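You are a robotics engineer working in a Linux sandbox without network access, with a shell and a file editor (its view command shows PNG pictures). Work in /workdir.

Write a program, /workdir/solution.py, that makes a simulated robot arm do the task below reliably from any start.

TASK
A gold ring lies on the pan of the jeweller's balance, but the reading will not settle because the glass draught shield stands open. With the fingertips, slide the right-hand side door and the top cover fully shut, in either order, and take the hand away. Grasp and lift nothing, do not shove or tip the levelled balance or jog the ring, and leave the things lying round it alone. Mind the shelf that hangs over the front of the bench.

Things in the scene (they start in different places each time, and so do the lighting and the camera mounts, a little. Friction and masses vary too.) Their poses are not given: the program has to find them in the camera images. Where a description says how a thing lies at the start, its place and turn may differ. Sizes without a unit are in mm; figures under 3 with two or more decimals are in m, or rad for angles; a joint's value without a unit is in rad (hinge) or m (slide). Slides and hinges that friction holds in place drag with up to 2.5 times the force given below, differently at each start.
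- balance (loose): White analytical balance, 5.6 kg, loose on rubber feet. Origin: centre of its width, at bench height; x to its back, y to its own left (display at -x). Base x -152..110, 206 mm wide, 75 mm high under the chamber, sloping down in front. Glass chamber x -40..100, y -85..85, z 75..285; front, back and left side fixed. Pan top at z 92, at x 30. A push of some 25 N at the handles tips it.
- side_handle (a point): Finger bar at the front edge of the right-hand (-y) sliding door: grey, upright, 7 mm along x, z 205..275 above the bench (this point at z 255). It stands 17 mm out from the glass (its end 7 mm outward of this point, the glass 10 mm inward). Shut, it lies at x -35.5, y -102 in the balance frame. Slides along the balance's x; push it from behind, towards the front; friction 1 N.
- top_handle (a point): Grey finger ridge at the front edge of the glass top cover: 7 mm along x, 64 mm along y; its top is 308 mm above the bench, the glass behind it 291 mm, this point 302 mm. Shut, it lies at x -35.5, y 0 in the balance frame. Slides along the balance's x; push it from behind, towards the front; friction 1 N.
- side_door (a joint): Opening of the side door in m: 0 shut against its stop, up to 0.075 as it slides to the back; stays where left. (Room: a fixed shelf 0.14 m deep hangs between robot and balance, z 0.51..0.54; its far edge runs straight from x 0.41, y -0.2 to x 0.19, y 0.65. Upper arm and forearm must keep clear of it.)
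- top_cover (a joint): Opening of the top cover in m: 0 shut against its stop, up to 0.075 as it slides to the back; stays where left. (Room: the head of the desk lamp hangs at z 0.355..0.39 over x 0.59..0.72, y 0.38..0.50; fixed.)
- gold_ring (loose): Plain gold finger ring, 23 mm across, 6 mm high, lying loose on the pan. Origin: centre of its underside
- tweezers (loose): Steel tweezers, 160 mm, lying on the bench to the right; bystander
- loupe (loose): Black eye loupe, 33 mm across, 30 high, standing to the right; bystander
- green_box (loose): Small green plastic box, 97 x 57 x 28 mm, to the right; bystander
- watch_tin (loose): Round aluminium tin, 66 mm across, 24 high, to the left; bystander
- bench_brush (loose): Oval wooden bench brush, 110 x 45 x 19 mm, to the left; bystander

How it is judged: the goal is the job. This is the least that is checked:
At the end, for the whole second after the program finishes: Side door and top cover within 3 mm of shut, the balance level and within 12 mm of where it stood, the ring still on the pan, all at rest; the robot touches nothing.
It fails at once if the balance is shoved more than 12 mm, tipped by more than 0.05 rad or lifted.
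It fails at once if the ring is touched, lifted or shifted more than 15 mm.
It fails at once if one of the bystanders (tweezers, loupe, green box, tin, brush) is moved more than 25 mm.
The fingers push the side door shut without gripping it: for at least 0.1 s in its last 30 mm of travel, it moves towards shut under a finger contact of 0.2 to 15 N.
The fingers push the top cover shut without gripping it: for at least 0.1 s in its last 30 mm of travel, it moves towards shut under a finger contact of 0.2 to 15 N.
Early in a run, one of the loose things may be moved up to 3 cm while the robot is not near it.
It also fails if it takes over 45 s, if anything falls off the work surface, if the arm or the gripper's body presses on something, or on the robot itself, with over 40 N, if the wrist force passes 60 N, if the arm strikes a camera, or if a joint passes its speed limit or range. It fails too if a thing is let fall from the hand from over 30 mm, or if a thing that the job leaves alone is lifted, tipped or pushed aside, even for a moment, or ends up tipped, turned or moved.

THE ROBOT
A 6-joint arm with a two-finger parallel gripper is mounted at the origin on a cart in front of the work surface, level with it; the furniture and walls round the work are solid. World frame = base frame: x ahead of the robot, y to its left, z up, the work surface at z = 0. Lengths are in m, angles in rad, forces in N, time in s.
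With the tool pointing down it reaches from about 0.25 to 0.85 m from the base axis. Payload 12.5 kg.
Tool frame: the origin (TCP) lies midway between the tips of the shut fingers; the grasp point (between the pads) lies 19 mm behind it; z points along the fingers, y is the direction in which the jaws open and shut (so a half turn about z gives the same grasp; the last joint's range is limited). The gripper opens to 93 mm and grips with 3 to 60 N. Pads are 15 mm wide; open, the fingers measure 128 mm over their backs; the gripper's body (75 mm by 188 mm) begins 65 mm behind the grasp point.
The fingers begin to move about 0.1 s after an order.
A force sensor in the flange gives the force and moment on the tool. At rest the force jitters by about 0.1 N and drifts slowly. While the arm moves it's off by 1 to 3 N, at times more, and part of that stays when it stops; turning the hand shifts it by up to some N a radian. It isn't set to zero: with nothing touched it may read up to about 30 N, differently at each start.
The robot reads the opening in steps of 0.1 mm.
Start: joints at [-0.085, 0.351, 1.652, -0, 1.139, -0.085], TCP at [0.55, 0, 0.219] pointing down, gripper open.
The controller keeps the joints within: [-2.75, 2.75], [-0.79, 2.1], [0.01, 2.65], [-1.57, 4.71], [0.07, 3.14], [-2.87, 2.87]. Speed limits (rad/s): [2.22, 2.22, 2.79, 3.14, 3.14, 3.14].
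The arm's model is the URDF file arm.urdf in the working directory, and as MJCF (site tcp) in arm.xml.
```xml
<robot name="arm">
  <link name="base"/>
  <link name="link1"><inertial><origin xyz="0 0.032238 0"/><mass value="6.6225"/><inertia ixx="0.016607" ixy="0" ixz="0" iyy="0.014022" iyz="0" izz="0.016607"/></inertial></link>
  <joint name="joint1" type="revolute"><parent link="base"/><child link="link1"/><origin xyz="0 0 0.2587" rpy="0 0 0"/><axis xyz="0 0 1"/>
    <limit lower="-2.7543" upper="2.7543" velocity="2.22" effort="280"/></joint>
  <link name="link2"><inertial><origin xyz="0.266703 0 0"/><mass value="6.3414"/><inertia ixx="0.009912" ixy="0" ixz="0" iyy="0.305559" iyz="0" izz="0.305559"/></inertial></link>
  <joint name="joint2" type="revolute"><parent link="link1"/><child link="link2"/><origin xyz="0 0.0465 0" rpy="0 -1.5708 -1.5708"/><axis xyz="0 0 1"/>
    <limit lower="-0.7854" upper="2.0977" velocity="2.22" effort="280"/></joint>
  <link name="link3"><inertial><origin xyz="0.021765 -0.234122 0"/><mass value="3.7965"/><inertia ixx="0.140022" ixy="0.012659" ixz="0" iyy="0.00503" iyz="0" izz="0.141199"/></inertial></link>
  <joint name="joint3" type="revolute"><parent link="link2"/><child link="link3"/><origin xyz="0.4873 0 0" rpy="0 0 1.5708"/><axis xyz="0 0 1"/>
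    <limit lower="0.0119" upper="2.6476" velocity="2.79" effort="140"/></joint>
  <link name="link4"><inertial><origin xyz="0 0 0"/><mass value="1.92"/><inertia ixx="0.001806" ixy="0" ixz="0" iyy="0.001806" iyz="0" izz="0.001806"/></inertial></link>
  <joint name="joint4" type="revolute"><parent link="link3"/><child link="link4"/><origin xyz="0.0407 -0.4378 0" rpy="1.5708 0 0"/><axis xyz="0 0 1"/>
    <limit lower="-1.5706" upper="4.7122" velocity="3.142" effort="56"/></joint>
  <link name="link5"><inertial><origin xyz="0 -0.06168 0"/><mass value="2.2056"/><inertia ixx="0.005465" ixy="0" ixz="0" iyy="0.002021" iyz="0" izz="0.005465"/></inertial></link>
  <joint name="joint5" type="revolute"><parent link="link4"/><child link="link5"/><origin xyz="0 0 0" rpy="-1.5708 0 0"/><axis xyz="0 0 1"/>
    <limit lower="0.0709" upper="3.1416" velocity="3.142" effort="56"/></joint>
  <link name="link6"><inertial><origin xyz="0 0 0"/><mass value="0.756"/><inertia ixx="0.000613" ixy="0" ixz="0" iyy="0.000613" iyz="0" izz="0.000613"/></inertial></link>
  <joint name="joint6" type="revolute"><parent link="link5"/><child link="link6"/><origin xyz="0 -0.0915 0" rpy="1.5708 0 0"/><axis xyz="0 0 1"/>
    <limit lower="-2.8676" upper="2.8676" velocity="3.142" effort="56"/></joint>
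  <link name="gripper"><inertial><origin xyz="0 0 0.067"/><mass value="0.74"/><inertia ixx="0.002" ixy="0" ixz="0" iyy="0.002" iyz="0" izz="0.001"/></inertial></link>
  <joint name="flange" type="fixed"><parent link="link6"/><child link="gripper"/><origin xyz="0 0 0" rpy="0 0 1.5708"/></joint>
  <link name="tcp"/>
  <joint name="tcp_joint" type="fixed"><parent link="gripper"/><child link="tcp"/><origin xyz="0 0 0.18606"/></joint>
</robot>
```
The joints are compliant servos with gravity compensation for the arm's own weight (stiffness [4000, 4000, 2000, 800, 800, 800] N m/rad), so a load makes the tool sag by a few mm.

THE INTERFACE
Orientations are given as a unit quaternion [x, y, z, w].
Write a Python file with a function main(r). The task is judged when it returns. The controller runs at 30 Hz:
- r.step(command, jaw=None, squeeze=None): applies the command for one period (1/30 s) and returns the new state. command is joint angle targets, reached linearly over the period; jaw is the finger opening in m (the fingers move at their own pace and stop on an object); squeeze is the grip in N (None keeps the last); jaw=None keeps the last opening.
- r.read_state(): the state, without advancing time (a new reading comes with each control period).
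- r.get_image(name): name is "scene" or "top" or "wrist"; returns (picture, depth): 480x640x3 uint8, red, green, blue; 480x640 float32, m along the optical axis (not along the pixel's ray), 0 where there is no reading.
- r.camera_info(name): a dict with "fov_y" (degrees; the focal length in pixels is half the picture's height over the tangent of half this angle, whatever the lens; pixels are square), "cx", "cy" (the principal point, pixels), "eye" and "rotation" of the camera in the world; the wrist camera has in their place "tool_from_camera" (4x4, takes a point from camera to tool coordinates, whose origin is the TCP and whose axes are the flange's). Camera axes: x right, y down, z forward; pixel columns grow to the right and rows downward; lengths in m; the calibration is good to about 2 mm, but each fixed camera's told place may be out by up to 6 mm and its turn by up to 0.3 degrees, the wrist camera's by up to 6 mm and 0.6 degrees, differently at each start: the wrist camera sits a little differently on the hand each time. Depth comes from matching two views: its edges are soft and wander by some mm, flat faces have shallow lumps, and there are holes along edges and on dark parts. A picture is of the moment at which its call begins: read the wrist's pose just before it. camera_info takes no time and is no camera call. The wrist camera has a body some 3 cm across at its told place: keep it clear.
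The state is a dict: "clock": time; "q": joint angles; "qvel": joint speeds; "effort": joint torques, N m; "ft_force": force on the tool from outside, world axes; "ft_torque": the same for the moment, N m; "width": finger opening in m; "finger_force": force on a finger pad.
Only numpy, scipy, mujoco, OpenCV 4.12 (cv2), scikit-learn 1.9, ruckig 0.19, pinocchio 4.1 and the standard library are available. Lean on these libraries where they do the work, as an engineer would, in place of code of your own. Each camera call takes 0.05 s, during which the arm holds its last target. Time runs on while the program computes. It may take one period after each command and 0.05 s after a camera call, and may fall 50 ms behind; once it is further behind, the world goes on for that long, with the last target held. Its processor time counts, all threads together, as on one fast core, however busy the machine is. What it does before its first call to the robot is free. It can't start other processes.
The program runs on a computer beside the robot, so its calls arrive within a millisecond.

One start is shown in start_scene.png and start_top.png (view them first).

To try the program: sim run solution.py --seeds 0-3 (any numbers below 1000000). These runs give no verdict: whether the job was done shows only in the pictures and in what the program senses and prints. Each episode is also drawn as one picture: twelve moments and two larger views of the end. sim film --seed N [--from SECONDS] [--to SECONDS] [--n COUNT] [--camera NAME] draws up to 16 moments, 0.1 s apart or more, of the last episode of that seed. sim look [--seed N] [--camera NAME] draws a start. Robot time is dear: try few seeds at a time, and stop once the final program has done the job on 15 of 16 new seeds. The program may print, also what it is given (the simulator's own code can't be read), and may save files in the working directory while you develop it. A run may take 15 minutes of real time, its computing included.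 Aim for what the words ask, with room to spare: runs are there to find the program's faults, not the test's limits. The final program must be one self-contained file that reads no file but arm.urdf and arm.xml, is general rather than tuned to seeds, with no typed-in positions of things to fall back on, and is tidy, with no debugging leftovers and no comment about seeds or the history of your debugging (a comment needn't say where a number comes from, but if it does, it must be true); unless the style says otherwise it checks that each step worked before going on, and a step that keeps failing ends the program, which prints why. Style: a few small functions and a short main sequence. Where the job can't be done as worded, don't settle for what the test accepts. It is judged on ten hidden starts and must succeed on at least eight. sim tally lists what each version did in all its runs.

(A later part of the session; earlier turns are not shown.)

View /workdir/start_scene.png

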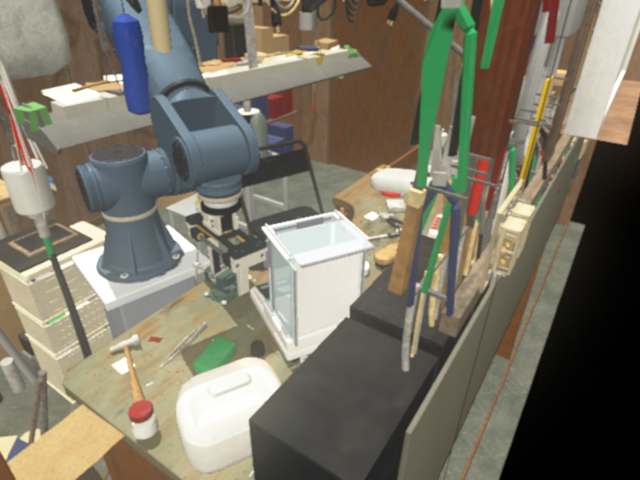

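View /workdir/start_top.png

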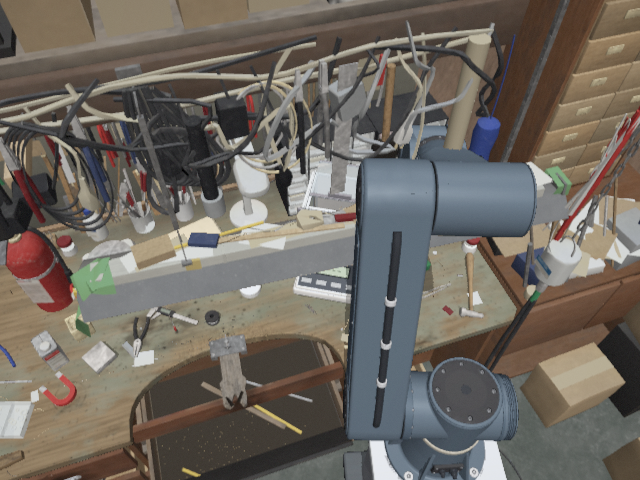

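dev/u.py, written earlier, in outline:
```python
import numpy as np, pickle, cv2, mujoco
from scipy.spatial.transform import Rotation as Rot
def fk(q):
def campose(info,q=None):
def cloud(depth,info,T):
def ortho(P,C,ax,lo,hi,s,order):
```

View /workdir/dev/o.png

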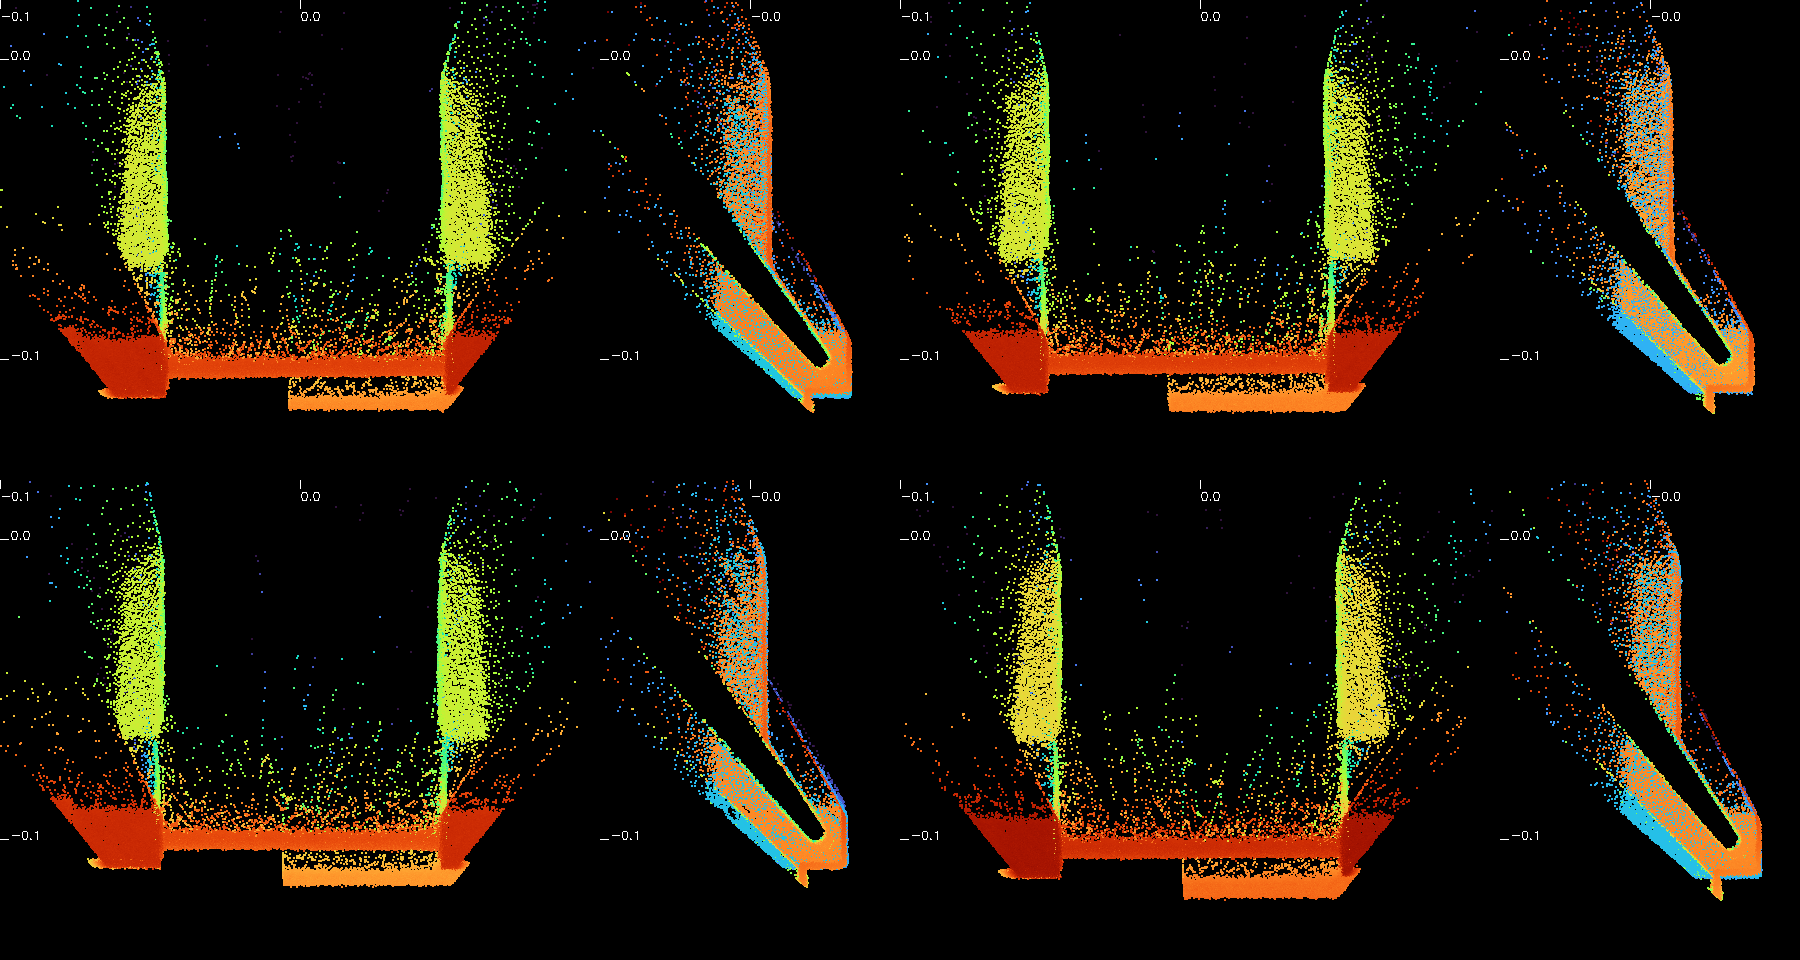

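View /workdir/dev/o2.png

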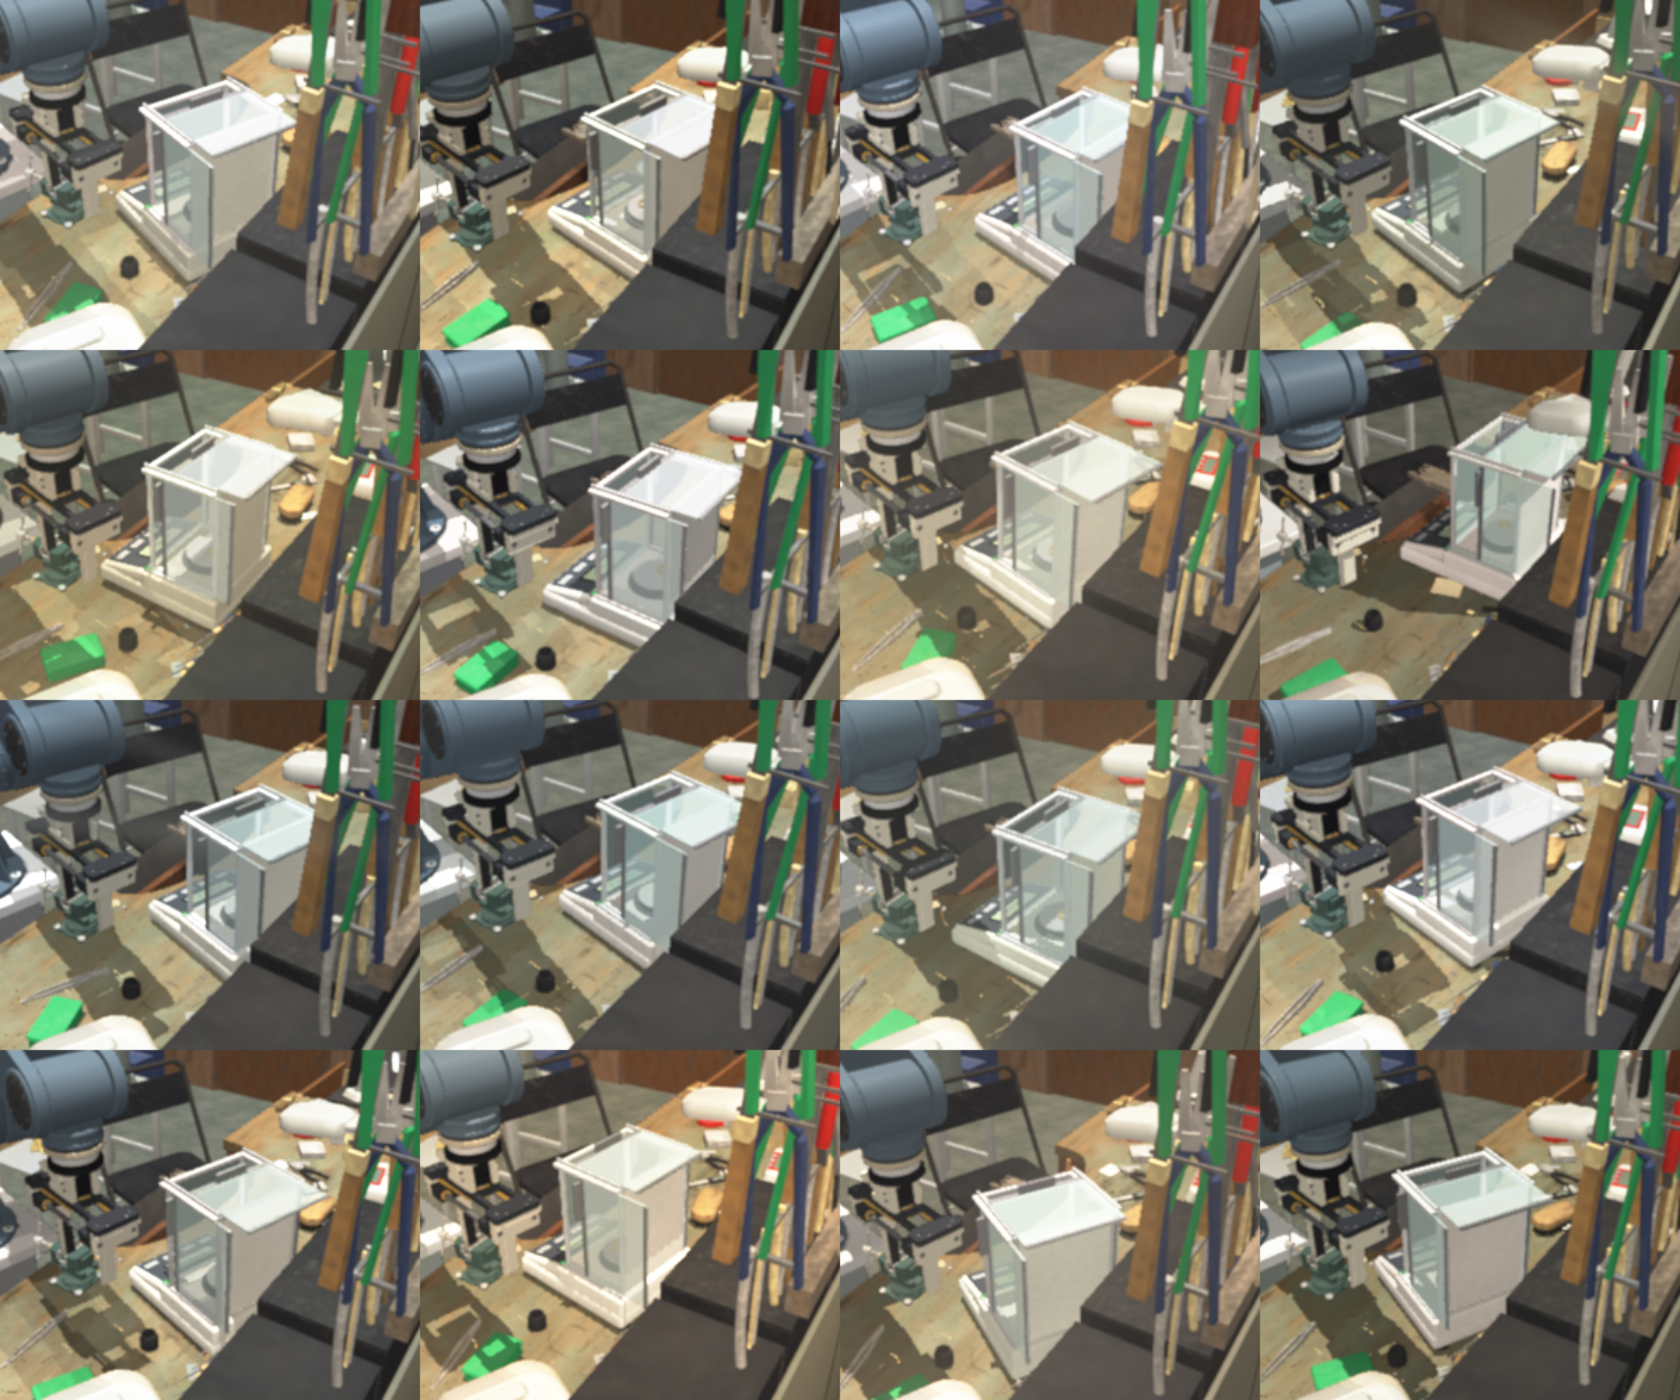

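```bash
cd /workdir; cat > dev/core.py <<'E'
import mujoco, numpy as np
from scipy.spatial.transform import Rotation
Q_LOW = np.array([-2.75, -0.79, 0.01, -1.57, 0.07, -2.87])
Q_HIGH = np.array([2.75, 2.1, 2.65, 4.71, 3.14, 2.87])
G=mujoco.mjtGeom
spec=mujoco.MjSpec.from_file('/workdir/arm.xml')
def cap(b,n,a,c,r): spec.body(b).add_geom(name=n,type=G.mjGEOM_CAPSULE,fromto=[*a,*c],size=[r,0,0])
cap('link2','upper',(0,0,.1335),(.4873,0,.1335),.06)
cap('link3','fore',(0,0,0),(.0407,-.4378,0),.052)
cap('gripper','neck',(0,0,-.09),(0,0,.03),.05)
cap('gripper','cam',(.03,0,.02),(.0765,-.006,.02),.025)
spec.body('gripper').add_geom(name='body',type=G.mjGEOM_BOX,pos=[0,0,.077],size=[.0375,.094,.025])
a,b=np.array([.41,-.2]),np.array([.19,.65]);t=(b-a)/np.linalg.norm(b-a);n=np.array([t[1],-t[0]]);yaw=np.arctan2(n[1],n[0])
spec.worldbody.add_geom(name='shelf',type=G.mjGEOM_BOX,pos=[*((a+b)/2-.07*n),.525],size=[.07,.6,.015],quat=[np.cos(yaw/2),0,0,np.sin(yaw/2)])
spec.worldbody.add_geom(name='lamp',type=G.mjGEOM_BOX,pos=[.635,.44,.3725],size=[.085,.06,.0175])
m=spec.compile();d=mujoco.MjData(m)
def fk(q):
    d.qpos[:]=q;mujoco.mj_kinematics(m,d);return d.site_xpos[0].copy(),d.site_xmat[0].reshape(3,3).copy()
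def ik(p,R,q):
    q=q.copy();J=np.zeros((6,6))
    for _ in range(50):
        p0,R0=fk(q);e=np.r_[p-p0,Rotation.from_matrix(R@R0.T).as_rotvec()]
        if abs(e).max()<1e-6:break
        mujoco.mj_comPos(m,d);mujoco.mj_jacSite(m,d,J[:3],J[3:],0)
        q+=np.clip(np.linalg.solve(J.T@J+1e-5*np.eye(6),J.T@e),-.3,.3)
    return q
def dist(a,b): return mujoco.mj_geomDistance(m,d,m.geom(a).id,m.geom(b).id,.3,None)
def clr(q):
    fk(q);return [dist('upper','shelf'),dist('fore','shelf'),min(dist(g,'shelf') for g in('neck','cam','body')),min(dist(g,'lamp') for g in('neck','cam','body'))]
DOWN=np.array([[0,1,0],[1,0,0],[0,0,-1.]])
q0=np.array([-0.085, 0.351, 1.652, -0, 1.139, -0.085])
E
cat > dev/an.py <<'E'
from core import *
import itertools
np.set_printoptions(precision=0,suppress=True)
print('start',np.array(clr(q0))*1000)
def test(pts,roll,pitch):
    C=[];Q=[]
    for x,y,yaw in itertools.product([.48,.57],[.22,.36],[-15,8,30]):
        B=Rotation.from_euler('z',yaw,degrees=True).as_matrix()
        R=B@Rotation.from_euler('xy',[roll,pitch],degrees=True).as_matrix()@DOWN
        for p in pts:
            q=ik(B@p+[x,y,0],R,q0);C.append(clr(q));Q.append(q)
    print(roll,pitch,np.min(C,0)*1000,np.degrees(np.min(Q,0)),np.degrees(np.max(Q,0)))
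for name,pts in dict(side=[(-.025,-.103,.26),(.07,-.103,.26),(.07,-.14,.27)],top=[(-.025,-.012,.299),(.07,-.012,.299),(.07,-.012,.33)],look=[(0.02,-.16,.35)]).items():
    print(name)
    for roll in (10,20,30,40):
        for pitch in (-20,-10,0,10): test(pts,roll,pitch)
E
cd dev; python an.py
```

```text
start [-13.   8. 136. 279.]
side
10 -20 [-49. -57. -54.   0.] [ -2.  -4.  73. -10.  42. -46.] [ 30.  31. 120.  23.  63.  49.]
10 -10 [-62. -44. -14.   0.] [ -2.  -0.  63.   1.  52. -36.] [ 26.  36. 115.  15.  75.  39.]
10 0 [-59. -20.   0.   9.] [ -3.   4.  53.   9.  62. -30.] [ 22.  42. 109.  11.  88.  33.]
10 10 [-60.  -9.  67.   0.] [ -4.   9.  41.   5.  71. -25.] [ 20.  49. 104.  15. 102.  30.]
20 -20 [-60. -56. -44.  40.] [ -7.  -6.  71.   6.  34. -54.] [ 25.  34. 123.  31.  72.  32.]
20 -10 [-59. -58. -35.  30.] [ -8.  -2.  61.  15.  45. -44.] [ 21.  38. 118.  25.  82.  25.]
20 0 [-63. -40.   0.  22.] [ -8.   3.  51.  17.  56. -36.] [ 17.  44. 112.  22.  93.  22.]
20 10 [-64. -22.   0.  19.] [ -9.   8.  39.  13.  66. -29.] [ 16.  51. 107.  24. 105.  21.]
30 -20 [-57. -53. -25.   0.] [-13.  -5.  68.  31.  30. -60.] [ 19.  37. 126.  42.  80.   5.]
30 -10 [-63. -48. -35.  44.] [-13.  -1.  59.  30.  42. -50.] [ 15.  41. 121.  37.  89.   6.]
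30 0 [-64. -48. -16.   0.] [-14.   3.  50.  24.  52. -41.] [ 12.  46. 116.  34.  99.   8.]
30 10 [-66. -47.  20.  34.] [-14.   8.  39.  20.  62. -33.] [ 13.  52. 111.  36. 109.  11.]
40 -20 [-62. -59.  -6.   0.] [-19.  -3.  65.  41.  32. -64.] [ 12.  41. 128.  58.  89. -25.]
40 -10 [-64. -58.  -8.  58.] [-19.   1.  57.  35.  42. -54.] [  9.  45. 123.  52.  96. -14.]
40 0 [-60. -52.  -9.  50.] [-18.   4.  48.  30.  52. -44.] [  9.  49. 118.  49. 105.  -6.]
40 10 [-63. -56.  11.  49.] [-18.   9.  38.  27.  61. -36.] [ 10.  54. 114.  48. 114.   1.]
top
10 -20 [ 12. -20.  -7. -11.] [  7.  -0.  71. -12.  48. -33.] [ 38.  28. 110.  20.  64.  57.]
10 -10 [-16.   6.  35.  -8.] [  9.   3.  61.  -1.  58. -26.] [ 34.  33. 105.  14.  78.  48.]
10 0 [-52.  25.  74. -15.] [  9.   7.  51.   8.  67. -21.] [ 30.  39. 100.  10.  92.  43.]
10 10 [-63.   3.  89. -32.] [  7.  12.  38.   6.  76. -18.] [ 27.  46.  95.  15. 106.  39.]
20 -20 [-12. -39. -28.  -1.] [  3.  -3.  71.  -2.  40. -43.] [ 34.  30. 115.  30.  70.  46.]
20 -10 [-34. -12.  11.  -5.] [  5.   1.  61.  10.  50. -34.] [ 30.  34. 109.  24.  81.  38.]
20 0 [-65.   7.   0. -21.] [  5.   5.  51.  17.  59. -27.] [ 26.  40. 104.  21.  93.  34.]
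20 10 [-64.   2.  88. -40.] [  4.  10.  40.  15.  69. -21.] [ 23.  47.  99.  23. 106.  32.]
30 -20 [-39. -52. -44.   0.] [ -1.  -4.  70.  17.  32. -51.] [ 29.  32. 118.  40.  77.  27.]
30 -10 [-57. -36.  -9.  -7.] [  1.  -0.  61.  25.  43. -41.] [ 26.  36. 113.  34.  87.  23.]
30 0 [-60. -16.  27. -24.] [  1.   4.  52.  26.  53. -33.] [ 22.  41. 109.  33.  97.  22.]
30 10 [-59.  -2.   0. -41.] [ -0.   8.  41.  23.  63. -25.] [ 20.  47. 104.  34. 107.  23.]
40 -20 [-63. -53. -38.   0.] [ -5.  -3.  69.  42.  28. -57.] [ 24.  35. 122.  52.  85.  -2.]
40 -10 [-59. -59. -24.  -7.] [ -3.   0.  61.  38.  39. -46.] [ 21.  39. 117.  48.  92.   3.]
40 0 [-63. -45.   0. -22.] [ -3.   4.  53.  34.  49. -37.] [ 18.  43. 113.  45. 101.   9.]
40 10 [-62. -30.   0. -37.] [ -4.   8.  44.  30.  59. -29.] [ 17.  48. 109.  47. 109.  15.]
look
10 -20 [-20.  15. -19. 126.] [ -6.  -8.  74.  -4.  55. -43.] [ 20.  24. 110.  21.  72.  35.]
10 -10 [-40.  38.  14. 111.] [ -4.  -3.  65.   4.  65. -36.] [ 16.  29. 104.  14.  82.  29.]
10 0 [-62.  53.  33.  96.] [ -4.   2.  55.   9.  75. -30.] [13. 35. 98. 10. 94. 26.]
10 10 [-51.  32.   0.  82.] [ -5.   8.  44.   4.  84. -27.] [ 14.  41.  93.  13. 107.  25.]
20 -20 [-46.   3. -36. 139.] [-11.  -8.  72.  11.  49. -49.] [ 14.  26. 112.  29.  80.  20.]
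20 -10 [-62.  20.  -5. 124.] [-10.  -4.  63.  16.  60. -40.] [ 11.  31. 107.  23.  89.  18.]
20 0 [-59.  36.  26. 109.] [-10.   2.  53.  17.  70. -34.] [  9.  37. 101.  21. 100.  18.]
20 10 [-61.  23.  31.  95.] [-11.   7.  43.  12.  80. -29.] [ 11.  43.  96.  23. 111.  18.]
30 -20 [-58. -16. -53. 150.] [-16.  -8.  69.  29.  47. -53.] [  7.  30. 114.  37.  88.   1.]
30 -10 [-55.  -5. -25. 136.] [-16.  -3.  61.  29.  58. -44.] [  5.  34. 109.  33.  96.   4.]
30 0 [-51.  12.   5. 121.] [-16.   2.  52.  24.  68. -36.] [  6.  39. 104.  31. 106.   8.]
30 10 [-60.  12.  32. 108.] [-16.   6.  42.  20.  77. -30.] [  7.  45.  99.  32. 115.  12.]
40 -20 [-60. -42. -48. 160.] [-23.  -6.  65.  40.  49. -55.] [  0.  34. 117.  48.  97. -17.]
40 -10 [-60. -33. -48. 146.] [-22.  -3.  59.  35.  59. -46.] [  1.  37. 112.  44. 103.  -9.]
40 0 [-59. -21. -19. 133.] [-21.   1.  51.  31.  67. -38.] [  3.  42. 108.  43. 111.  -2.]
40 10 [-61.  -8.   9. 121.] [-21.   5.  42.  28.  76. -30.] [  4.  47. 104.  43. 120.   4.]
```

```bash
cd /workdir/dev; cat > v4.py <<'E'
from u import *
Ps=[];Cs=[]
for f in ['d1227724','d1243895','d1223059','d1232612']:
    d=pickle.load(open(f+'.pkl','rb'))
    for n,col in [('scene',(0,255,255)),('top',(255,200,0))]:
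        (c,z),i=d[n]; P=cloud(z,i,campose(i,d['state']['q']))
        g=cv2.morphologyEx(z,cv2.MORPH_GRADIENT,np.ones((3,3)))
        k=(z>0)&(g<.04); Ps.append(P[k]);Cs.append(np.tile(col,(k.sum(),1)))
        b=P[k];b=b[(abs(b[:,2])<.03)&(b[:,0]>.3)&(b[:,0]<.7)&(abs(b[:,1]-.1)<.3)];print(f,n,np.median(b[:,2]))
P=np.vstack(Ps);C=np.vstack(Cs).astype(np.uint8)
R=Rot.from_euler('z',14.5,degrees=True).as_matrix();Q=P@R
ims=[]
for t in(-.28,-.2,-.1,0,.1,.2,.35,.5):
    k=abs(Q[:,1]-t)<.03
    a=ortho(Q[k],C[k],(0,2),(.1,.45),(.5,.75),1200,np.random.rand(k.sum()))
    cv2.rectangle(a,(int(.107*1200),int(.21*1200)),(int(.247*1200),int(.24*1200)),(0,0,255));cv2.putText(a,str(t),(200,50),0,.7,(255,255,255))
    ims.append(a)
cv2.imwrite('o.png',np.vstack([np.hstack(ims[:4]),np.hstack(ims[4:])]))
fk(d['state']['q']);ims=[]
for b,ax,cut,vals,lo,hi in[(2,(2,1),0,(.1,.2,.3,.4),(-.05,-.15),(.25,.15)),(3,(2,0),1,(-.1,-.2,-.28,-.36),(-.15,-.15),(.15,.15))]:
    Q=(P-dd.xpos[b])@dd.xmat[b].reshape(3,3)
    for v in vals:
        k=abs(Q[:,cut]-v)<.015;ims.append(ortho(Q[k],C[k],ax,lo,hi,1500,np.random.rand(k.sum()))[:448,:448])
cv2.imwrite('o2.png',np.vstack([np.hstack(ims[:4]),np.hstack(ims[4:])]))
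E
python v4.py
```

View /workdir/dev/o.png

View /workdir/dev/o2.png

```text
d1227724 scene 0.013763683526832216
d1227724 top 0.00621954959361215
d1243895 scene -0.0024187219861490084
d1243895 top -0.001024640453801462
d1223059 scene -0.002962434048556839
d1223059 top 0.008047050168103143
d1232612 scene -0.004696368847759591
d1232612 top -0.0003422650859035148
```

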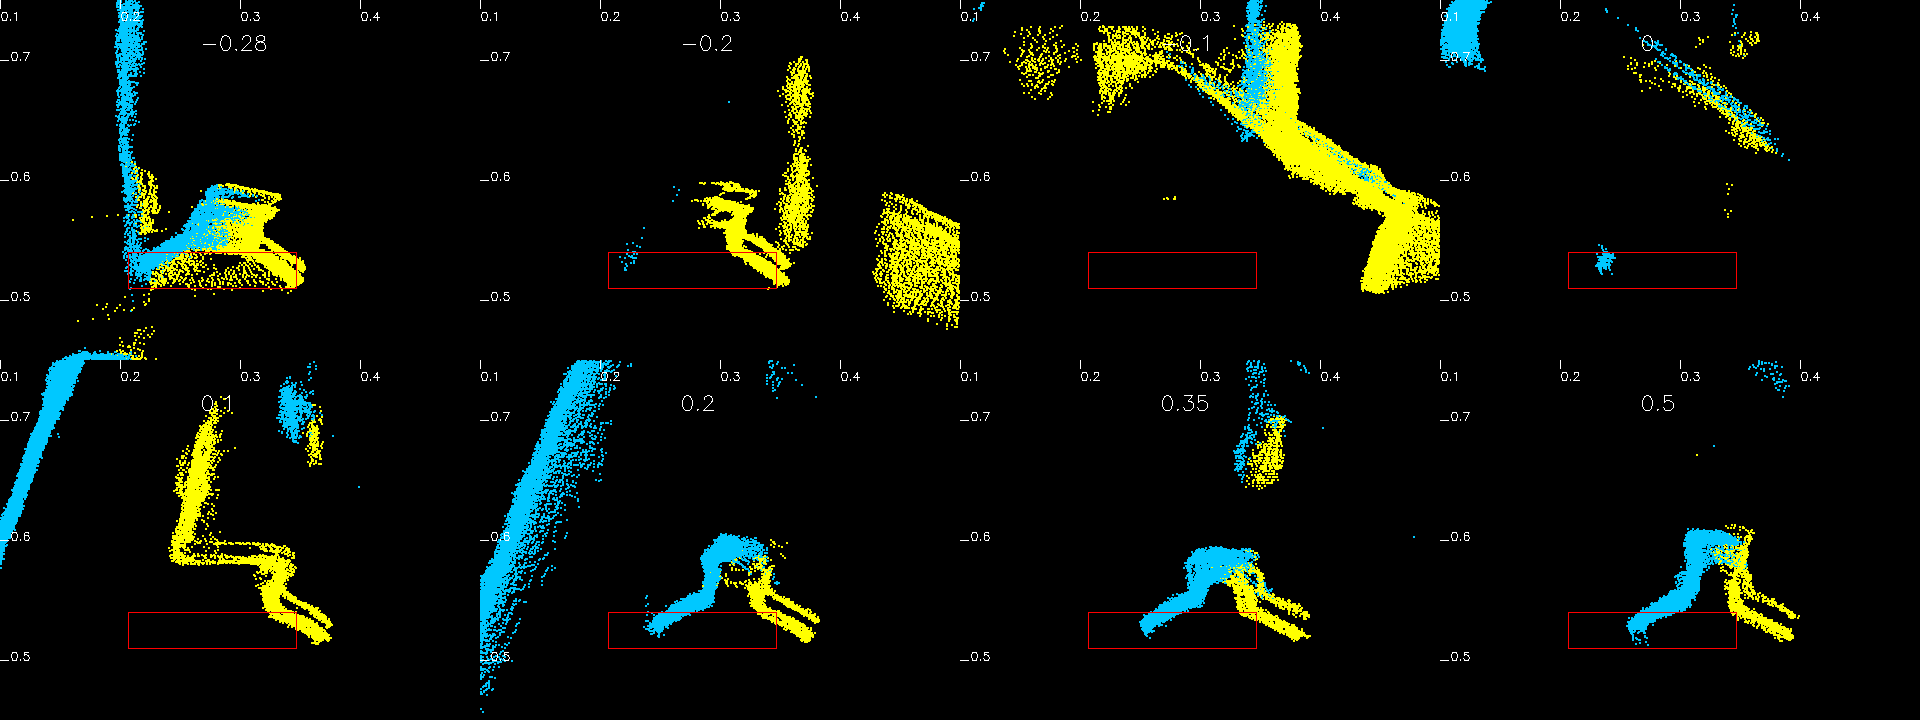

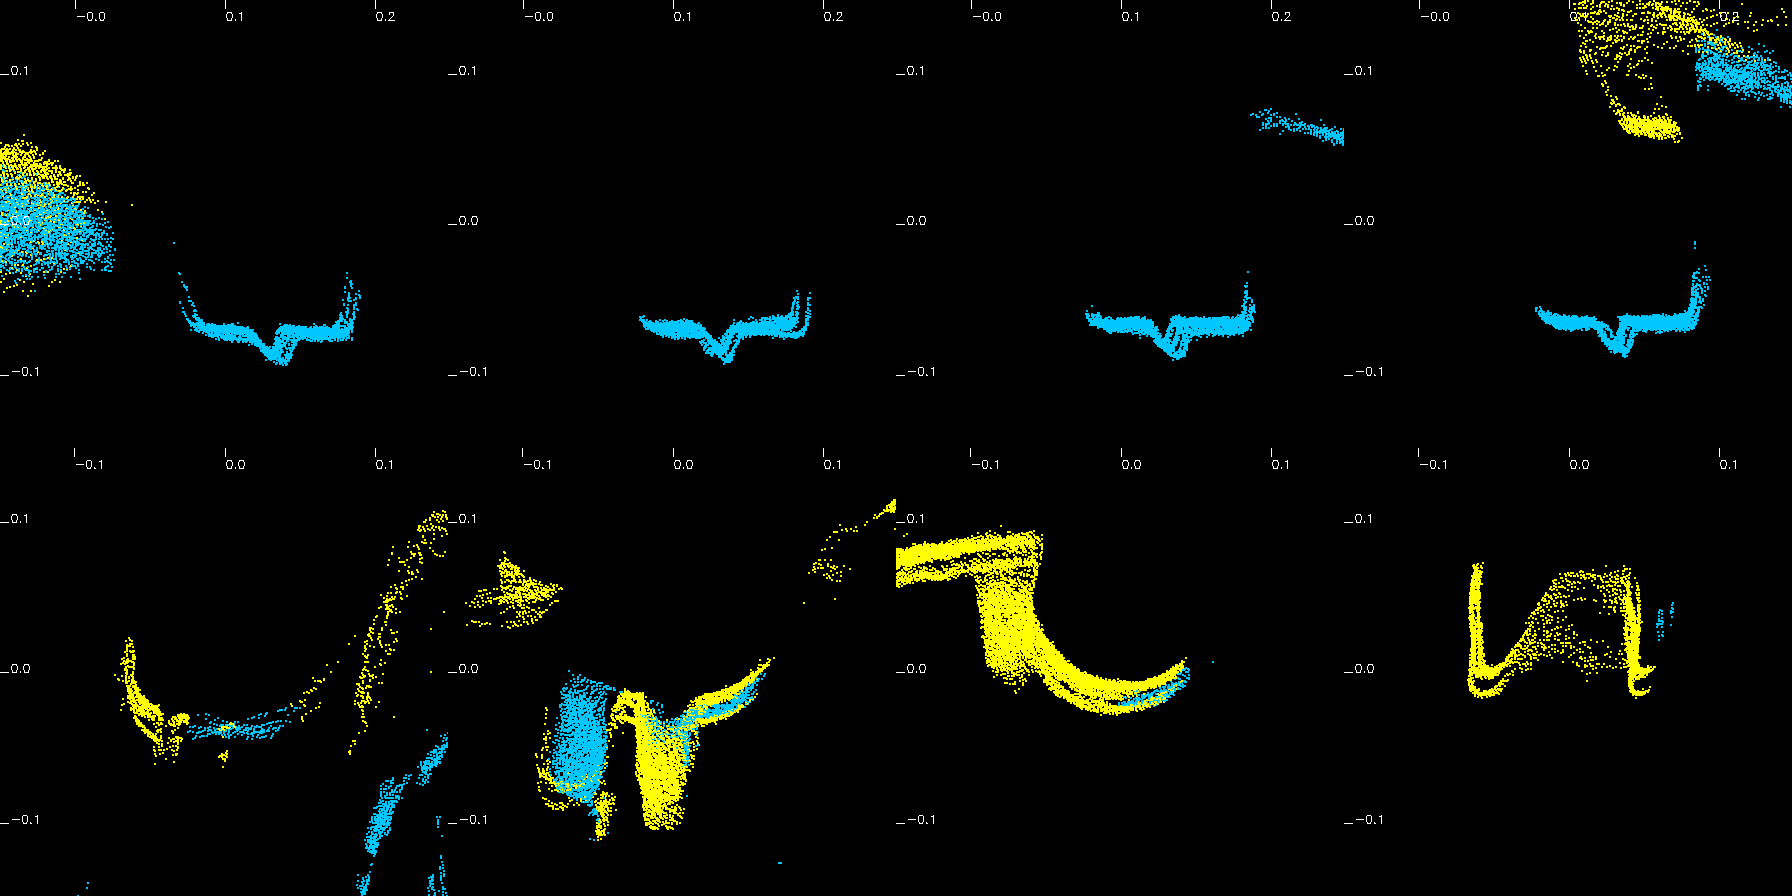

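```bash
cd /workdir/dev; cat > v5.py <<'E'
from u import *
for f in ['d1227724','d1243895']:
    d=pickle.load(open(f+'.pkl','rb'));s=d['state']
    dd.qpos[:]=s['q'];mujoco.mj_forward(m,dd);print(dd.qfrc_bias.round(2),s['effort'].round(2),s['q'])
c=cv2.imread('../pics/look_1.png');c2=cv2.imread('../pics/look_2.png')
cv2.imwrite('o.png',np.hstack([cv2.resize(x[0:260,40:320],None,fx=3.2,fy=3.2,interpolation=cv2.INTER_CUBIC) for x in(c,c2)]))
E
python v5.py; cd ..; sim look --seed 0 --camera xyz
```

View /workdir/dev/o.png

```text
[  0.   -49.74 -28.55   0.     0.     0.  ] [ 2.000e-02 -4.967e+01 -2.852e+01  4.000e-02  2.000e-02  1.000e-02] [-8.46282676e-02  3.51218881e-01  1.65247475e+00  5.93241960e-06
  1.13909784e+00 -8.46733744e-02]
[  0.   -49.75 -28.55  -0.     0.     0.  ] [ 3.000e-02 -4.970e+01 -2.851e+01  5.000e-02  5.000e-02  2.000e-02] [-8.45939878e-02  3.51250297e-01  1.65242694e+00 -2.81893382e-05
  1.13910753e+00 -8.45827026e-02]
refused: cameras: scene, top, wrist
```

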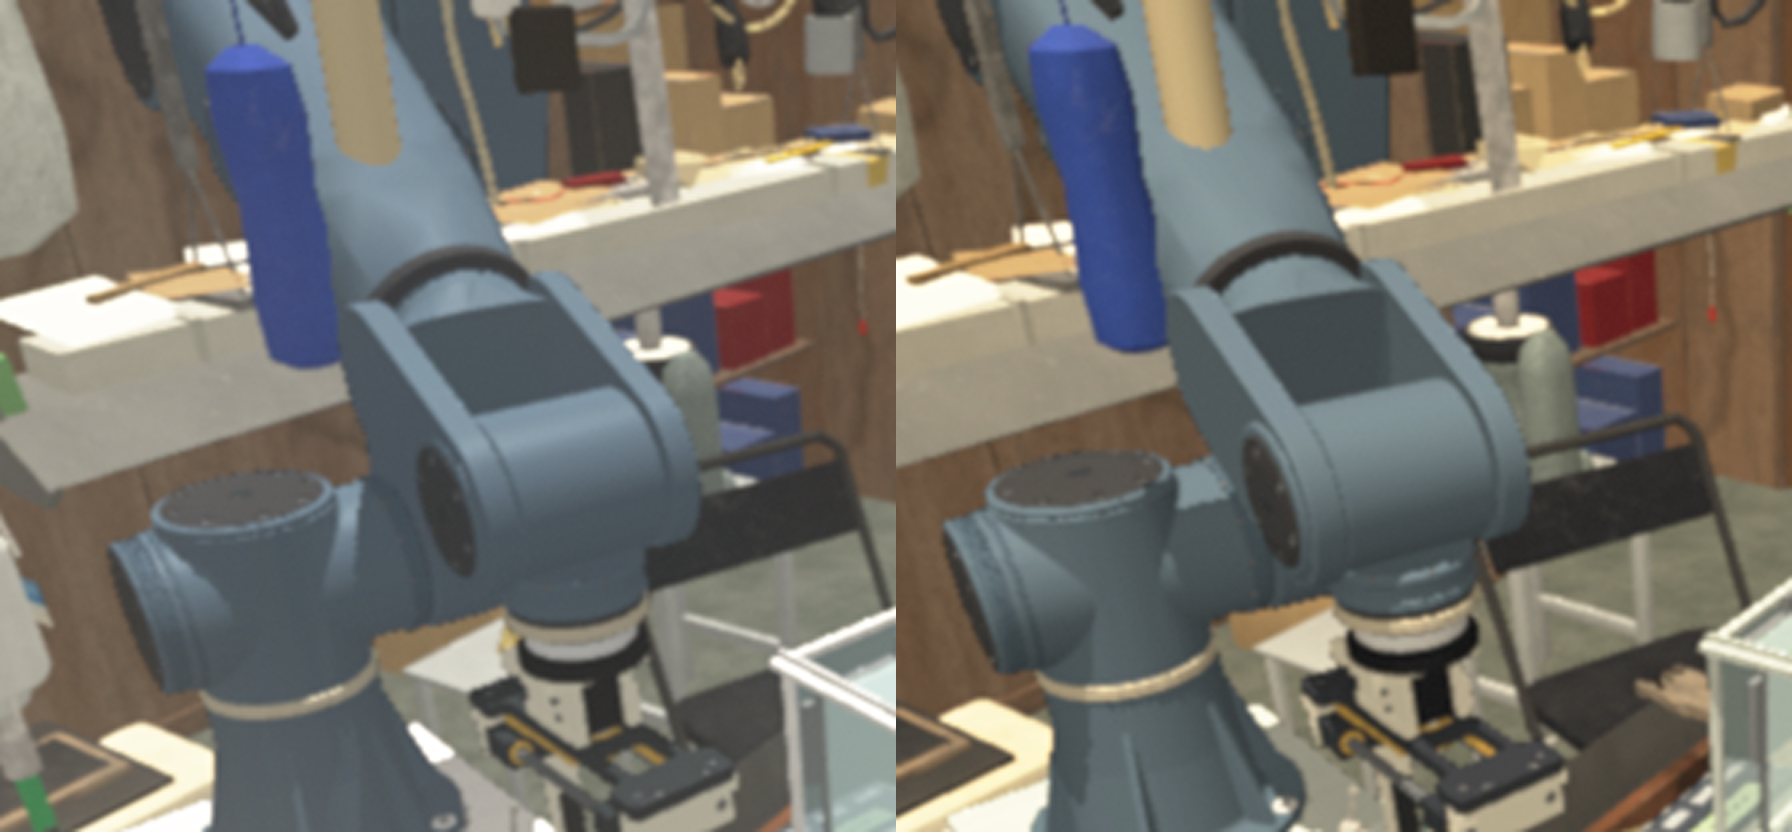

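```bash
cd /workdir; cat > solution.py <<'E'
"""Slide the side door and the top cover of a balance's draught shield shut with the fingertips."""
import itertools
from dataclasses import dataclass

import cv2
import mujoco
import numpy as np
from scipy import ndimage
from scipy.optimize import least_squares
from scipy.spatial.transform import Rotation

DT = 1 / 30
Q_LOW = np.array([-2.75, -0.79, 0.01, -1.57, 0.07, -2.87])
Q_HIGH = np.array([2.75, 2.1, 2.65, 4.71, 3.14, 2.87])
DOWN = np.array([[0.0, 1, 0], [1, 0, 0], [0, 0, -1]])

SHELF_EDGE = np.array([[0.41, -0.2], [0.19, 0.65]])
LAMP = ((0.55, 0.38, 0.35), (0.72, 0.50, 0.39))
BASE = ((-0.152, -0.103, 0.0), (0.110, 0.103, 0.075))
CHAMBER = ((-0.040, -0.092, 0.075), (0.100, 0.088, 0.291))
SWEPT = ((-0.045, -0.098, 0.075), (0.175, 0.098, 0.300))


class Failure(Exception):
    pass


def turn(axes, angles):
    return Rotation.from_euler(axes, angles).as_matrix()


@dataclass
class Balance:
    origin: np.ndarray
    yaw: float

    @property
    def axes(self):
        return turn("z", self.yaw)

    def to_world(self, p):
        return np.asarray(p) @ self.axes.T + self.origin

    def to_local(self, p):
        return (p - self.origin) @ self.axes


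class ArmModel:
    def __init__(self):
        spec = mujoco.MjSpec.from_file("arm.xml")
        kind = mujoco.mjtGeom

        def box(body, name, low, high):
            low, high = np.array(low), np.array(high)
            body.add_geom(name=name, type=kind.mjGEOM_BOX, pos=(low + high) / 2, size=(high - low) / 2)

        def capsule(body, name, a, b, radius):
            body.add_geom(name=name, type=kind.mjGEOM_CAPSULE, fromto=[*a, *b], size=[radius, 0, 0])

        hand = spec.body("gripper")
        box(spec.body("link2"), "upper_arm", (0, -0.066, 0.078), (0.487, 0.066, 0.185))
        capsule(spec.body("link3"), "forearm", (0.0407, -0.05, 0), (0.0407, -0.4378, 0), 0.057)
        capsule(hand, "neck", (0, 0, -0.09), (0, 0, 0.03), 0.05)
        capsule(hand, "camera", (0.03, 0, 0.02), (0.0765, -0.006, 0.02), 0.025)
        box(hand, "palm", (-0.0375, -0.094, 0.055), (0.0375, 0.094, 0.102))
        along = SHELF_EDGE[1] - SHELF_EDGE[0]
        yaw = np.arctan2(-along[0], along[1])
        shelf = spec.worldbody.add_body(pos=[*SHELF_EDGE.mean(0), 0], quat=[np.cos(yaw / 2), 0, 0, np.sin(yaw / 2)])
        box(shelf, "shelf", (-0.14, -0.5, 0.51), (0, 0.5, 0.54))
        box(spec.worldbody, "lamp", *LAMP)
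        box(spec.worldbody.add_body(name="balance", mocap=True), "shield", *SWEPT)
        self.m = spec.compile()
        self.d = mujoco.MjData(self.m)
        pairs = [("upper_arm", "shelf"), ("forearm", "shelf"),
                 *itertools.product(("neck", "camera", "palm"), ("shelf", "lamp", "shield"))]
        self.pairs = [(self.m.geom(a).id, self.m.geom(b).id) for a, b in pairs]

    def place(self, balance):
        self.d.mocap_pos[0] = balance.origin
        self.d.mocap_quat[0] = [np.cos(balance.yaw / 2), 0, 0, np.sin(balance.yaw / 2)]

    def fk(self, q):
        self.d.qpos[:] = q
        mujoco.mj_kinematics(self.m, self.d)
        return self.d.site_xpos[0].copy(), self.d.site_xmat[0].reshape(3, 3).copy()

    def ik(self, p, rot, q):
        jac = np.zeros((6, 6))
        for _ in range(40):
            p_now, rot_now = self.fk(q)
            error = np.r_[p - p_now, cv2.Rodrigues(rot @ rot_now.T)[0].ravel()]
            if np.abs(error).max() < 2e-5:
                return q if np.all((q > Q_LOW + 0.03) & (q < Q_HIGH - 0.03)) else None
            mujoco.mj_comPos(self.m, self.d)
            mujoco.mj_jacSite(self.m, self.d, jac[:3], jac[3:], 0)
            q = q + np.clip(np.linalg.solve(jac.T @ jac + 1e-5 * np.eye(6), jac.T @ error), -0.3, 0.3)
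        return None

    def gaps(self, q):
        self.fk(q)
        return np.array([mujoco.mj_geomDistance(self.m, self.d, a, b, 0.1, None) for a, b in self.pairs])


def cloud(depth, info, rot, eye):
    focal = 240 / np.tan(np.radians(info["fov_y"]) / 2)
    spread = cv2.morphologyEx(depth, cv2.MORPH_GRADIENT, np.ones((3, 3)))
    v, u = np.nonzero((depth > 0) & (spread < 0.03 * depth))
    z = depth[v, u]
    return np.c_[(u - info["cx"]) / focal * z, (v - info["cy"]) / focal * z, z] @ rot.T + eye


def box_distance(p, box):
    low, high = np.array(box)
    out = np.maximum(low - p, p - high)
    return np.linalg.norm(np.maximum(out, 0), axis=1) + np.minimum(out.max(1), 0)


def find_lid(points):
    cell = 0.008
    level = points[(np.abs(points[:, 2] - 0.291) < 0.022) & (np.hypot(*points[:, :2].T) < 1.1), :2]
    index = ((level + 1.1) / cell).astype(int)
    grid = np.zeros((int(2.2 / cell) + 1,) * 2, bool)
    grid[tuple(index.T)] = True
    labels, count = ndimage.label(ndimage.binary_opening(ndimage.binary_closing(grid), np.ones((4, 4))))
    patches = [(np.argwhere(labels == k + 1) + 0.5) * cell - 1.1 for k in range(count)]
    out = []
    for p in patches:
        c, s, a = cv2.minAreaRect(p.astype(np.float32))
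        if 0.07 < min(s) and max(s) < 0.26: out.append(np.array(c))
    return out
E
cd dev; ln -sf ../arm.xml .; cat > t1.py <<'E'
import sys;sys.path.insert(0,'..')
from solution import *
import pickle,time
def surf(p):
    door=((0.0,-0.092,0.08),(0.15,-0.088,0.28));top=((0.0,-.082,.287),(0.15,.082,.291))
    return np.min([box_distance(p,b) for b in (CHAMBER,door,top,((-.05,-.103,0),(.11,.103,.075)))],0)
for f in ['d1227724','d1243895','d1223059','d1232612']:
    d=pickle.load(open(f+'.pkl','rb'));(c,z),i=d['scene']
    t=time.time()
    P=cloud(z,i,Rotation.from_quat(i['rotation']).as_matrix(),i['eye'])
    L=find_lid(P);print(L)
    for c in L:
        Q=P[(np.linalg.norm(P[:,:2]-c,axis=1)<.17)&(P[:,2]>.04)&(P[:,2]<.32)];Q=Q[::len(Q)//500]
        for yaw in np.radians(np.arange(-180,180,45)):
            o=np.r_[c,0]-turn('z',yaw)@[.07,0,0]
            s=least_squares(lambda x:surf(Balance(x[:3],x[3]).to_local(Q)),np.r_[o,yaw],loss='cauchy',f_scale=.005,x_scale=[1,1,1,10],max_nfev=30)
            print(np.degrees(yaw),s.x[:3].round(3),np.degrees(s.x[3]).round(1),np.mean(abs(s.fun)<.005).round(2))
    print(time.time()-t)
E
python t1.py
```

```text
[array([0.60000002, 0.27600002])]
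-180.0 [0.605 0.283 0.011] -180.0 0.61
-135.0 [0.562 0.295 0.011] -90.0 0.68
-90.0 [0.563 0.295 0.011] -89.6 0.69
-45.0 [0.504 0.286 0.012] 0.9 0.9
0.0 [0.504 0.286 0.012] 0.9 0.9
45.0 [0.504 0.286 0.012] 0.9 0.9
90.0 [0.56  0.235 0.011] 90.4 0.7
135.0 [0.693 0.27  0.011] 170.0 0.51
0.17276954650878906
[array([0.57200003, 0.34799999])]
-180.0 [ 0.582  0.365 -0.001] -163.3 0.73
-135.0 [ 0.567  0.373 -0.001] -74.3 0.87
-90.0 [ 0.567  0.373 -0.001] -74.3 0.86
-45.0 [ 0.567  0.373 -0.001] -74.3 0.86
0.0 [ 0.519  0.351 -0.001] 15.5 0.89
45.0 [ 0.519  0.351 -0.001] 15.5 0.89
90.0 [ 0.579  0.314 -0.001] 105.7 0.89
135.0 [ 0.579  0.314 -0.001] 105.7 0.88
0.14403653144836426
[array([0.60813874, 0.30309826])]
-180.0 [ 0.585  0.31  -0.002] -166.9 0.71
-135.0 [ 0.576  0.32  -0.002] -79.4 0.82
-90.0 [ 0.576  0.32  -0.002] -79.4 0.82
-45.0 [ 0.576  0.32  -0.002] -79.4 0.82
0.0 [ 0.521  0.302 -0.002] 10.3 0.92
45.0 [ 0.521  0.302 -0.002] 10.3 0.92
90.0 [ 0.583  0.26  -0.002] 100.6 0.85
135.0 [ 0.583  0.26  -0.002] 100.6 0.85
0.1432037353515625
[array([0.60111201, 0.27282986])]
-180.0 [ 0.602  0.284 -0.006] -163.5 0.76
-135.0 [ 0.587  0.292 -0.006] -73.1 0.89
-90.0 [ 0.587  0.292 -0.006] -73.1 0.89
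-45.0 [ 0.587  0.292 -0.006] -73.1 0.89
0.0 [ 0.539  0.268 -0.006] 16.9 0.93
45.0 [ 0.539  0.268 -0.006] 16.9 0.93
90.0 [ 0.601  0.233 -0.006] 107.1 0.91
135.0 [ 0.601  0.233 -0.006] 107.1 0.91
0.14461159706115723
```

```bash
cd /workdir; cp solution.py dev/draft.py; cat >> dev/draft.py <<'E'

import pickle
def surf(p):
    door=((0.0,-0.092,0.08),(0.15,-0.088,0.28));top=((0.0,-.082,.287),(0.15,.082,.291))
    return np.min([box_distance(p,b) for b in (CHAMBER,door,top,((-.05,-.103,0),(.11,.103,.075)))],0)
def choose(A,B,tips,rolls,pitches,q0):
    best=None
    for ro,pi in itertools.product(rolls,pitches):
        R=B.axes@turn('xy',np.radians([ro,pi]))@DOWN
        qs=[A.ik(B.to_world(t),R,q0) for t in tips]
        if any(q is None for q in qs): continue
        g=np.min([A.gaps(q) for q in qs],0)
        if best is None or g.min()>best[0]: best=(g.min(),ro,pi,R,qs,g)
    print(best[:3],(best[5]*1000).round());return best[3],best[4]
def main(r):
    A=ArmModel();log=[];shots=[]
    s=r.read_state();q=s['q'].copy();print('start',A.gaps(q).round(3)[:2])
    c,z=r.get_image('scene');i=r.camera_info('scene')
    P=cloud(z,i,Rotation.from_quat(i['rotation']).as_matrix(),i['eye']);c=find_lid(P)[0]
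    Q=P[(np.linalg.norm(P[:,:2]-c,axis=1)<.17)&(P[:,2]>.04)&(P[:,2]<.32)];Q=Q[::len(Q)//500]
    x=least_squares(lambda x:surf(Balance(x[:3],x[3]).to_local(Q)),np.r_[c-[.07,0],0,0.1],loss='cauchy',f_scale=.005,x_scale=[1,1,1,10],max_nfev=30).x
    print(x);B=Balance(np.r_[x[:2],0],x[3]);A.place(B)
    def go(q1,T):
        nonlocal q
        n=int(T*30);g=[]
        for k in range(1,n+1):
            u=k/n;u=u**3*(10-15*u+6*u*u);t=q+(q1-q)*u;g.append(A.gaps(t));log.append(r.step(t,jaw=0))
        q=q1;print(' path',(np.min(g,0)*1000).round())
    def shot():
        for _ in range(8): log.append(r.step(q))
        shots.append((r.read_state()['q'],r.get_image('wrist'),r.camera_info('wrist')))
    q1=q.copy();q1[1]-=.12;q1[2]-=.12;q1[4]+=.24;go(q1,1)
    R,qs=choose(A,B,[(0.0,-.15,.37)],[30],range(-20,11,5),q);go(qs[0],1.5);shot()
    R,qs=choose(A,B,[(0.02,-.08,.39)],[15],range(-20,11,5),q);go(qs[0],1.2);shot()
    R,qs=choose(A,B,[(0.04,-.16,.32),(-.02,-.16,.32)],[15],range(-20,11,5),q);go(qs[0],1.2);shot()
    n0=len(log);p=np.array([.04,-.16,.32])
    for v,n in [((0,.012,0),30),((0,0,0),15),((-.03,0,0),40),((-.01,0,0),40),((0,0,0),15)]:
        for _ in range(n):
            p=p+np.array(v)/30;q=A.ik(B.to_world(p),R,q);log.append(r.step(q))
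    shot()
    choose(A,B,[(-.022,-.105,.262),(.06,-.105,.262)],range(5,31,5),range(-30,21,5),q)
    choose(A,B,[(-.022,-.012,.299),(.06,-.012,.299)],range(-10,31,5),range(-30,21,5),q)
    pickle.dump((x,shots,log,n0,r.get_image('scene'),i),open(f'/workdir/dev/w{int(i["eye"][0]*1e6)}.pkl','wb'))
E
sim run dev/draft.py --seeds 0-1; sim run dev/draft.py --seeds 18; ls dev pics
```

```text
seed 0: ran (12.28 s, 0.05 s of it while the program computed)
  peaks (forces smoothed over 0.04 s; joint_speed as a share of its limit): {'wrist_N': 1.19, 'joint_speed': 0.22}
  printed:
    start [-0.032 -0.015]
    [0.50414376 0.28587411 0.01189353 0.01513853]
     path [-32. -15. 100. 100. 100. 100. 100. 100.  86. 100. 100.]
    (np.float64(0.027558567601072694), 30, -5) [ 28.  39.  86. 100. 100. 100. 100. 100.  69. 100. 100.]
     path [  0.  39.  86. 100. 100. 100. 100. 100.   0. 100. 100.]
    (np.float64(0.07269501763972677), 15, -10) [ 84.  73. 100. 100. 100. 100. 100. 100.  90. 100. 100.]
     path [  0.  39.  87. 100. 100. 100. 100. 100.   0. 100. 100.]
    (np.float64(0.020052576470173035), 15, -5) [ 22.  20.  72. 100. 100. 100. 100. 100.  82. 100. 100.]
     path [  0.  32. 100. 100. 100. 100. 100. 100.  90. 100. 100.]
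    (np.float64(-0.0008501574200475218), 5, 0) [  9.  -1. 100. 100.  69. 100. 100. 100. 100. 100.  47.]
    (np.float64(0.021933591387862265), -5, -5) [ 34.  22. 100.  62. 100. 100.  44. 100. 100.  59.  71.]
seed 1: ran (12.3 s, 0.07 s of it while the program computed)
  peaks (forces smoothed over 0.04 s; joint_speed as a share of its limit): {'wrist_N': 1.19, 'joint_speed': 0.25}
  printed:
    start [-0.032 -0.015]
    [ 0.51928584  0.35115202 -0.00138427  0.27137581]
     path [-32. -15. 100. 100. 100. 100. 100. 100.  86. 100. 100.]
    (np.float64(0.026901462308583465), 30, -20) [ 27.  37. 100. 100. 100. 100. 100. 100. 100. 100. 100.]
     path [  0.  37. 100. 100. 100. 100. 100. 100.  86. 100. 100.]
    (np.float64(0.06597474085035726), 15, -20) [ 85.  66. 100. 100. 100. 100. 100. 100. 100. 100. 100.]
     path [  0.  37. 100. 100. 100. 100. 100. 100. 100. 100. 100.]
    (np.float64(0.01951115054999694), 15, -15) [ 20.  24. 100. 100. 100. 100. 100. 100. 100. 100. 100.]
     path [  0.  33. 100. 100. 100. 100. 100. 100. 100. 100. 100.]
    (np.float64(0.0003346950570612822), 5, -10) [ 12.   0. 100.  87.  67. 100.  51. 100. 100.  64.  29.]
    (np.float64(0.011797906233527208), 20, -10) [ 18.  13. 100.  48.  93. 100.  64. 100. 100.  12.  48.]
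seed 0 drawn, picture: /workdir/pics/film_6_0.png
seed 1 drawn, picture: /workdir/pics/film_6_1.png
2 run
seed 18: ran (12.28 s, 0.05 s of it while the program computed)
  peaks (forces smoothed over 0.04 s; joint_speed as a share of its limit): {'wrist_N': 1.18, 'joint_speed': 0.22}
  printed:
    start [-0.032 -0.015]
    [ 0.58249392  0.22226527 -0.00415286 -0.28599134]
     path [-32. -15. 100. 100.  95. 100. 100.  74.  86. 100.  62.]
    (np.float64(0.0244741582943095), 30, -10) [ 24.  29.  58. 100. 100. 100. 100. 100.  79. 100. 100.]
     path [  0.  29.  58. 100. 100. 100. 100. 100.   0. 100. 100.]
    (np.float64(0.06316041420738987), 15, -15) [ 63.  69. 100. 100. 100. 100. 100. 100. 100. 100. 100.]
     path [  0.  30.  58. 100. 100. 100. 100. 100.  79. 100. 100.]
    (np.float64(0.012287834418700324), 15, -10) [ 12.  13.  55. 100. 100. 100. 100. 100.  99. 100. 100.]
     path [  0.  26. 100. 100. 100. 100. 100. 100. 100. 100. 100.]
    (np.float64(-0.007333232321302972), 5, -10) [  0.  -7.  97. 100.  67. 100. 100. 100. 100. 100.  29.]
    (np.float64(0.01948402680710752), 0, -15) [ 19.  21. 100. 100. 100. 100.  78. 100. 100. 100.  56.]
seed 18 drawn, picture: /workdir/pics/film_7_18.png
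1 run
dev:
an.py
arm.xml
core.py
d1223059.pkl
d1227724.pkl
d1232612.pkl
d1243895.pkl
draft.py
dump.py
o.png
o2.png
t1.py
u.py
v.py
v2.py
v3.py
v4.py
v5.py
w1227724.pkl
w1234428.pkl
w1243895.pkl

pics:
film_6_0.png
film_6_1.png
film_7_18.png
look_1.png
look_10.png
look_11.png
look_12.png
look_13.png
look_14.png
look_15.png
look_16.png
look_17.png
look_18.png
look_19.png
look_2.png
look_20.png
look_3.png
look_4.png
look_5.png
look_6.png
look_7.png
look_8.png
look_9.png
```

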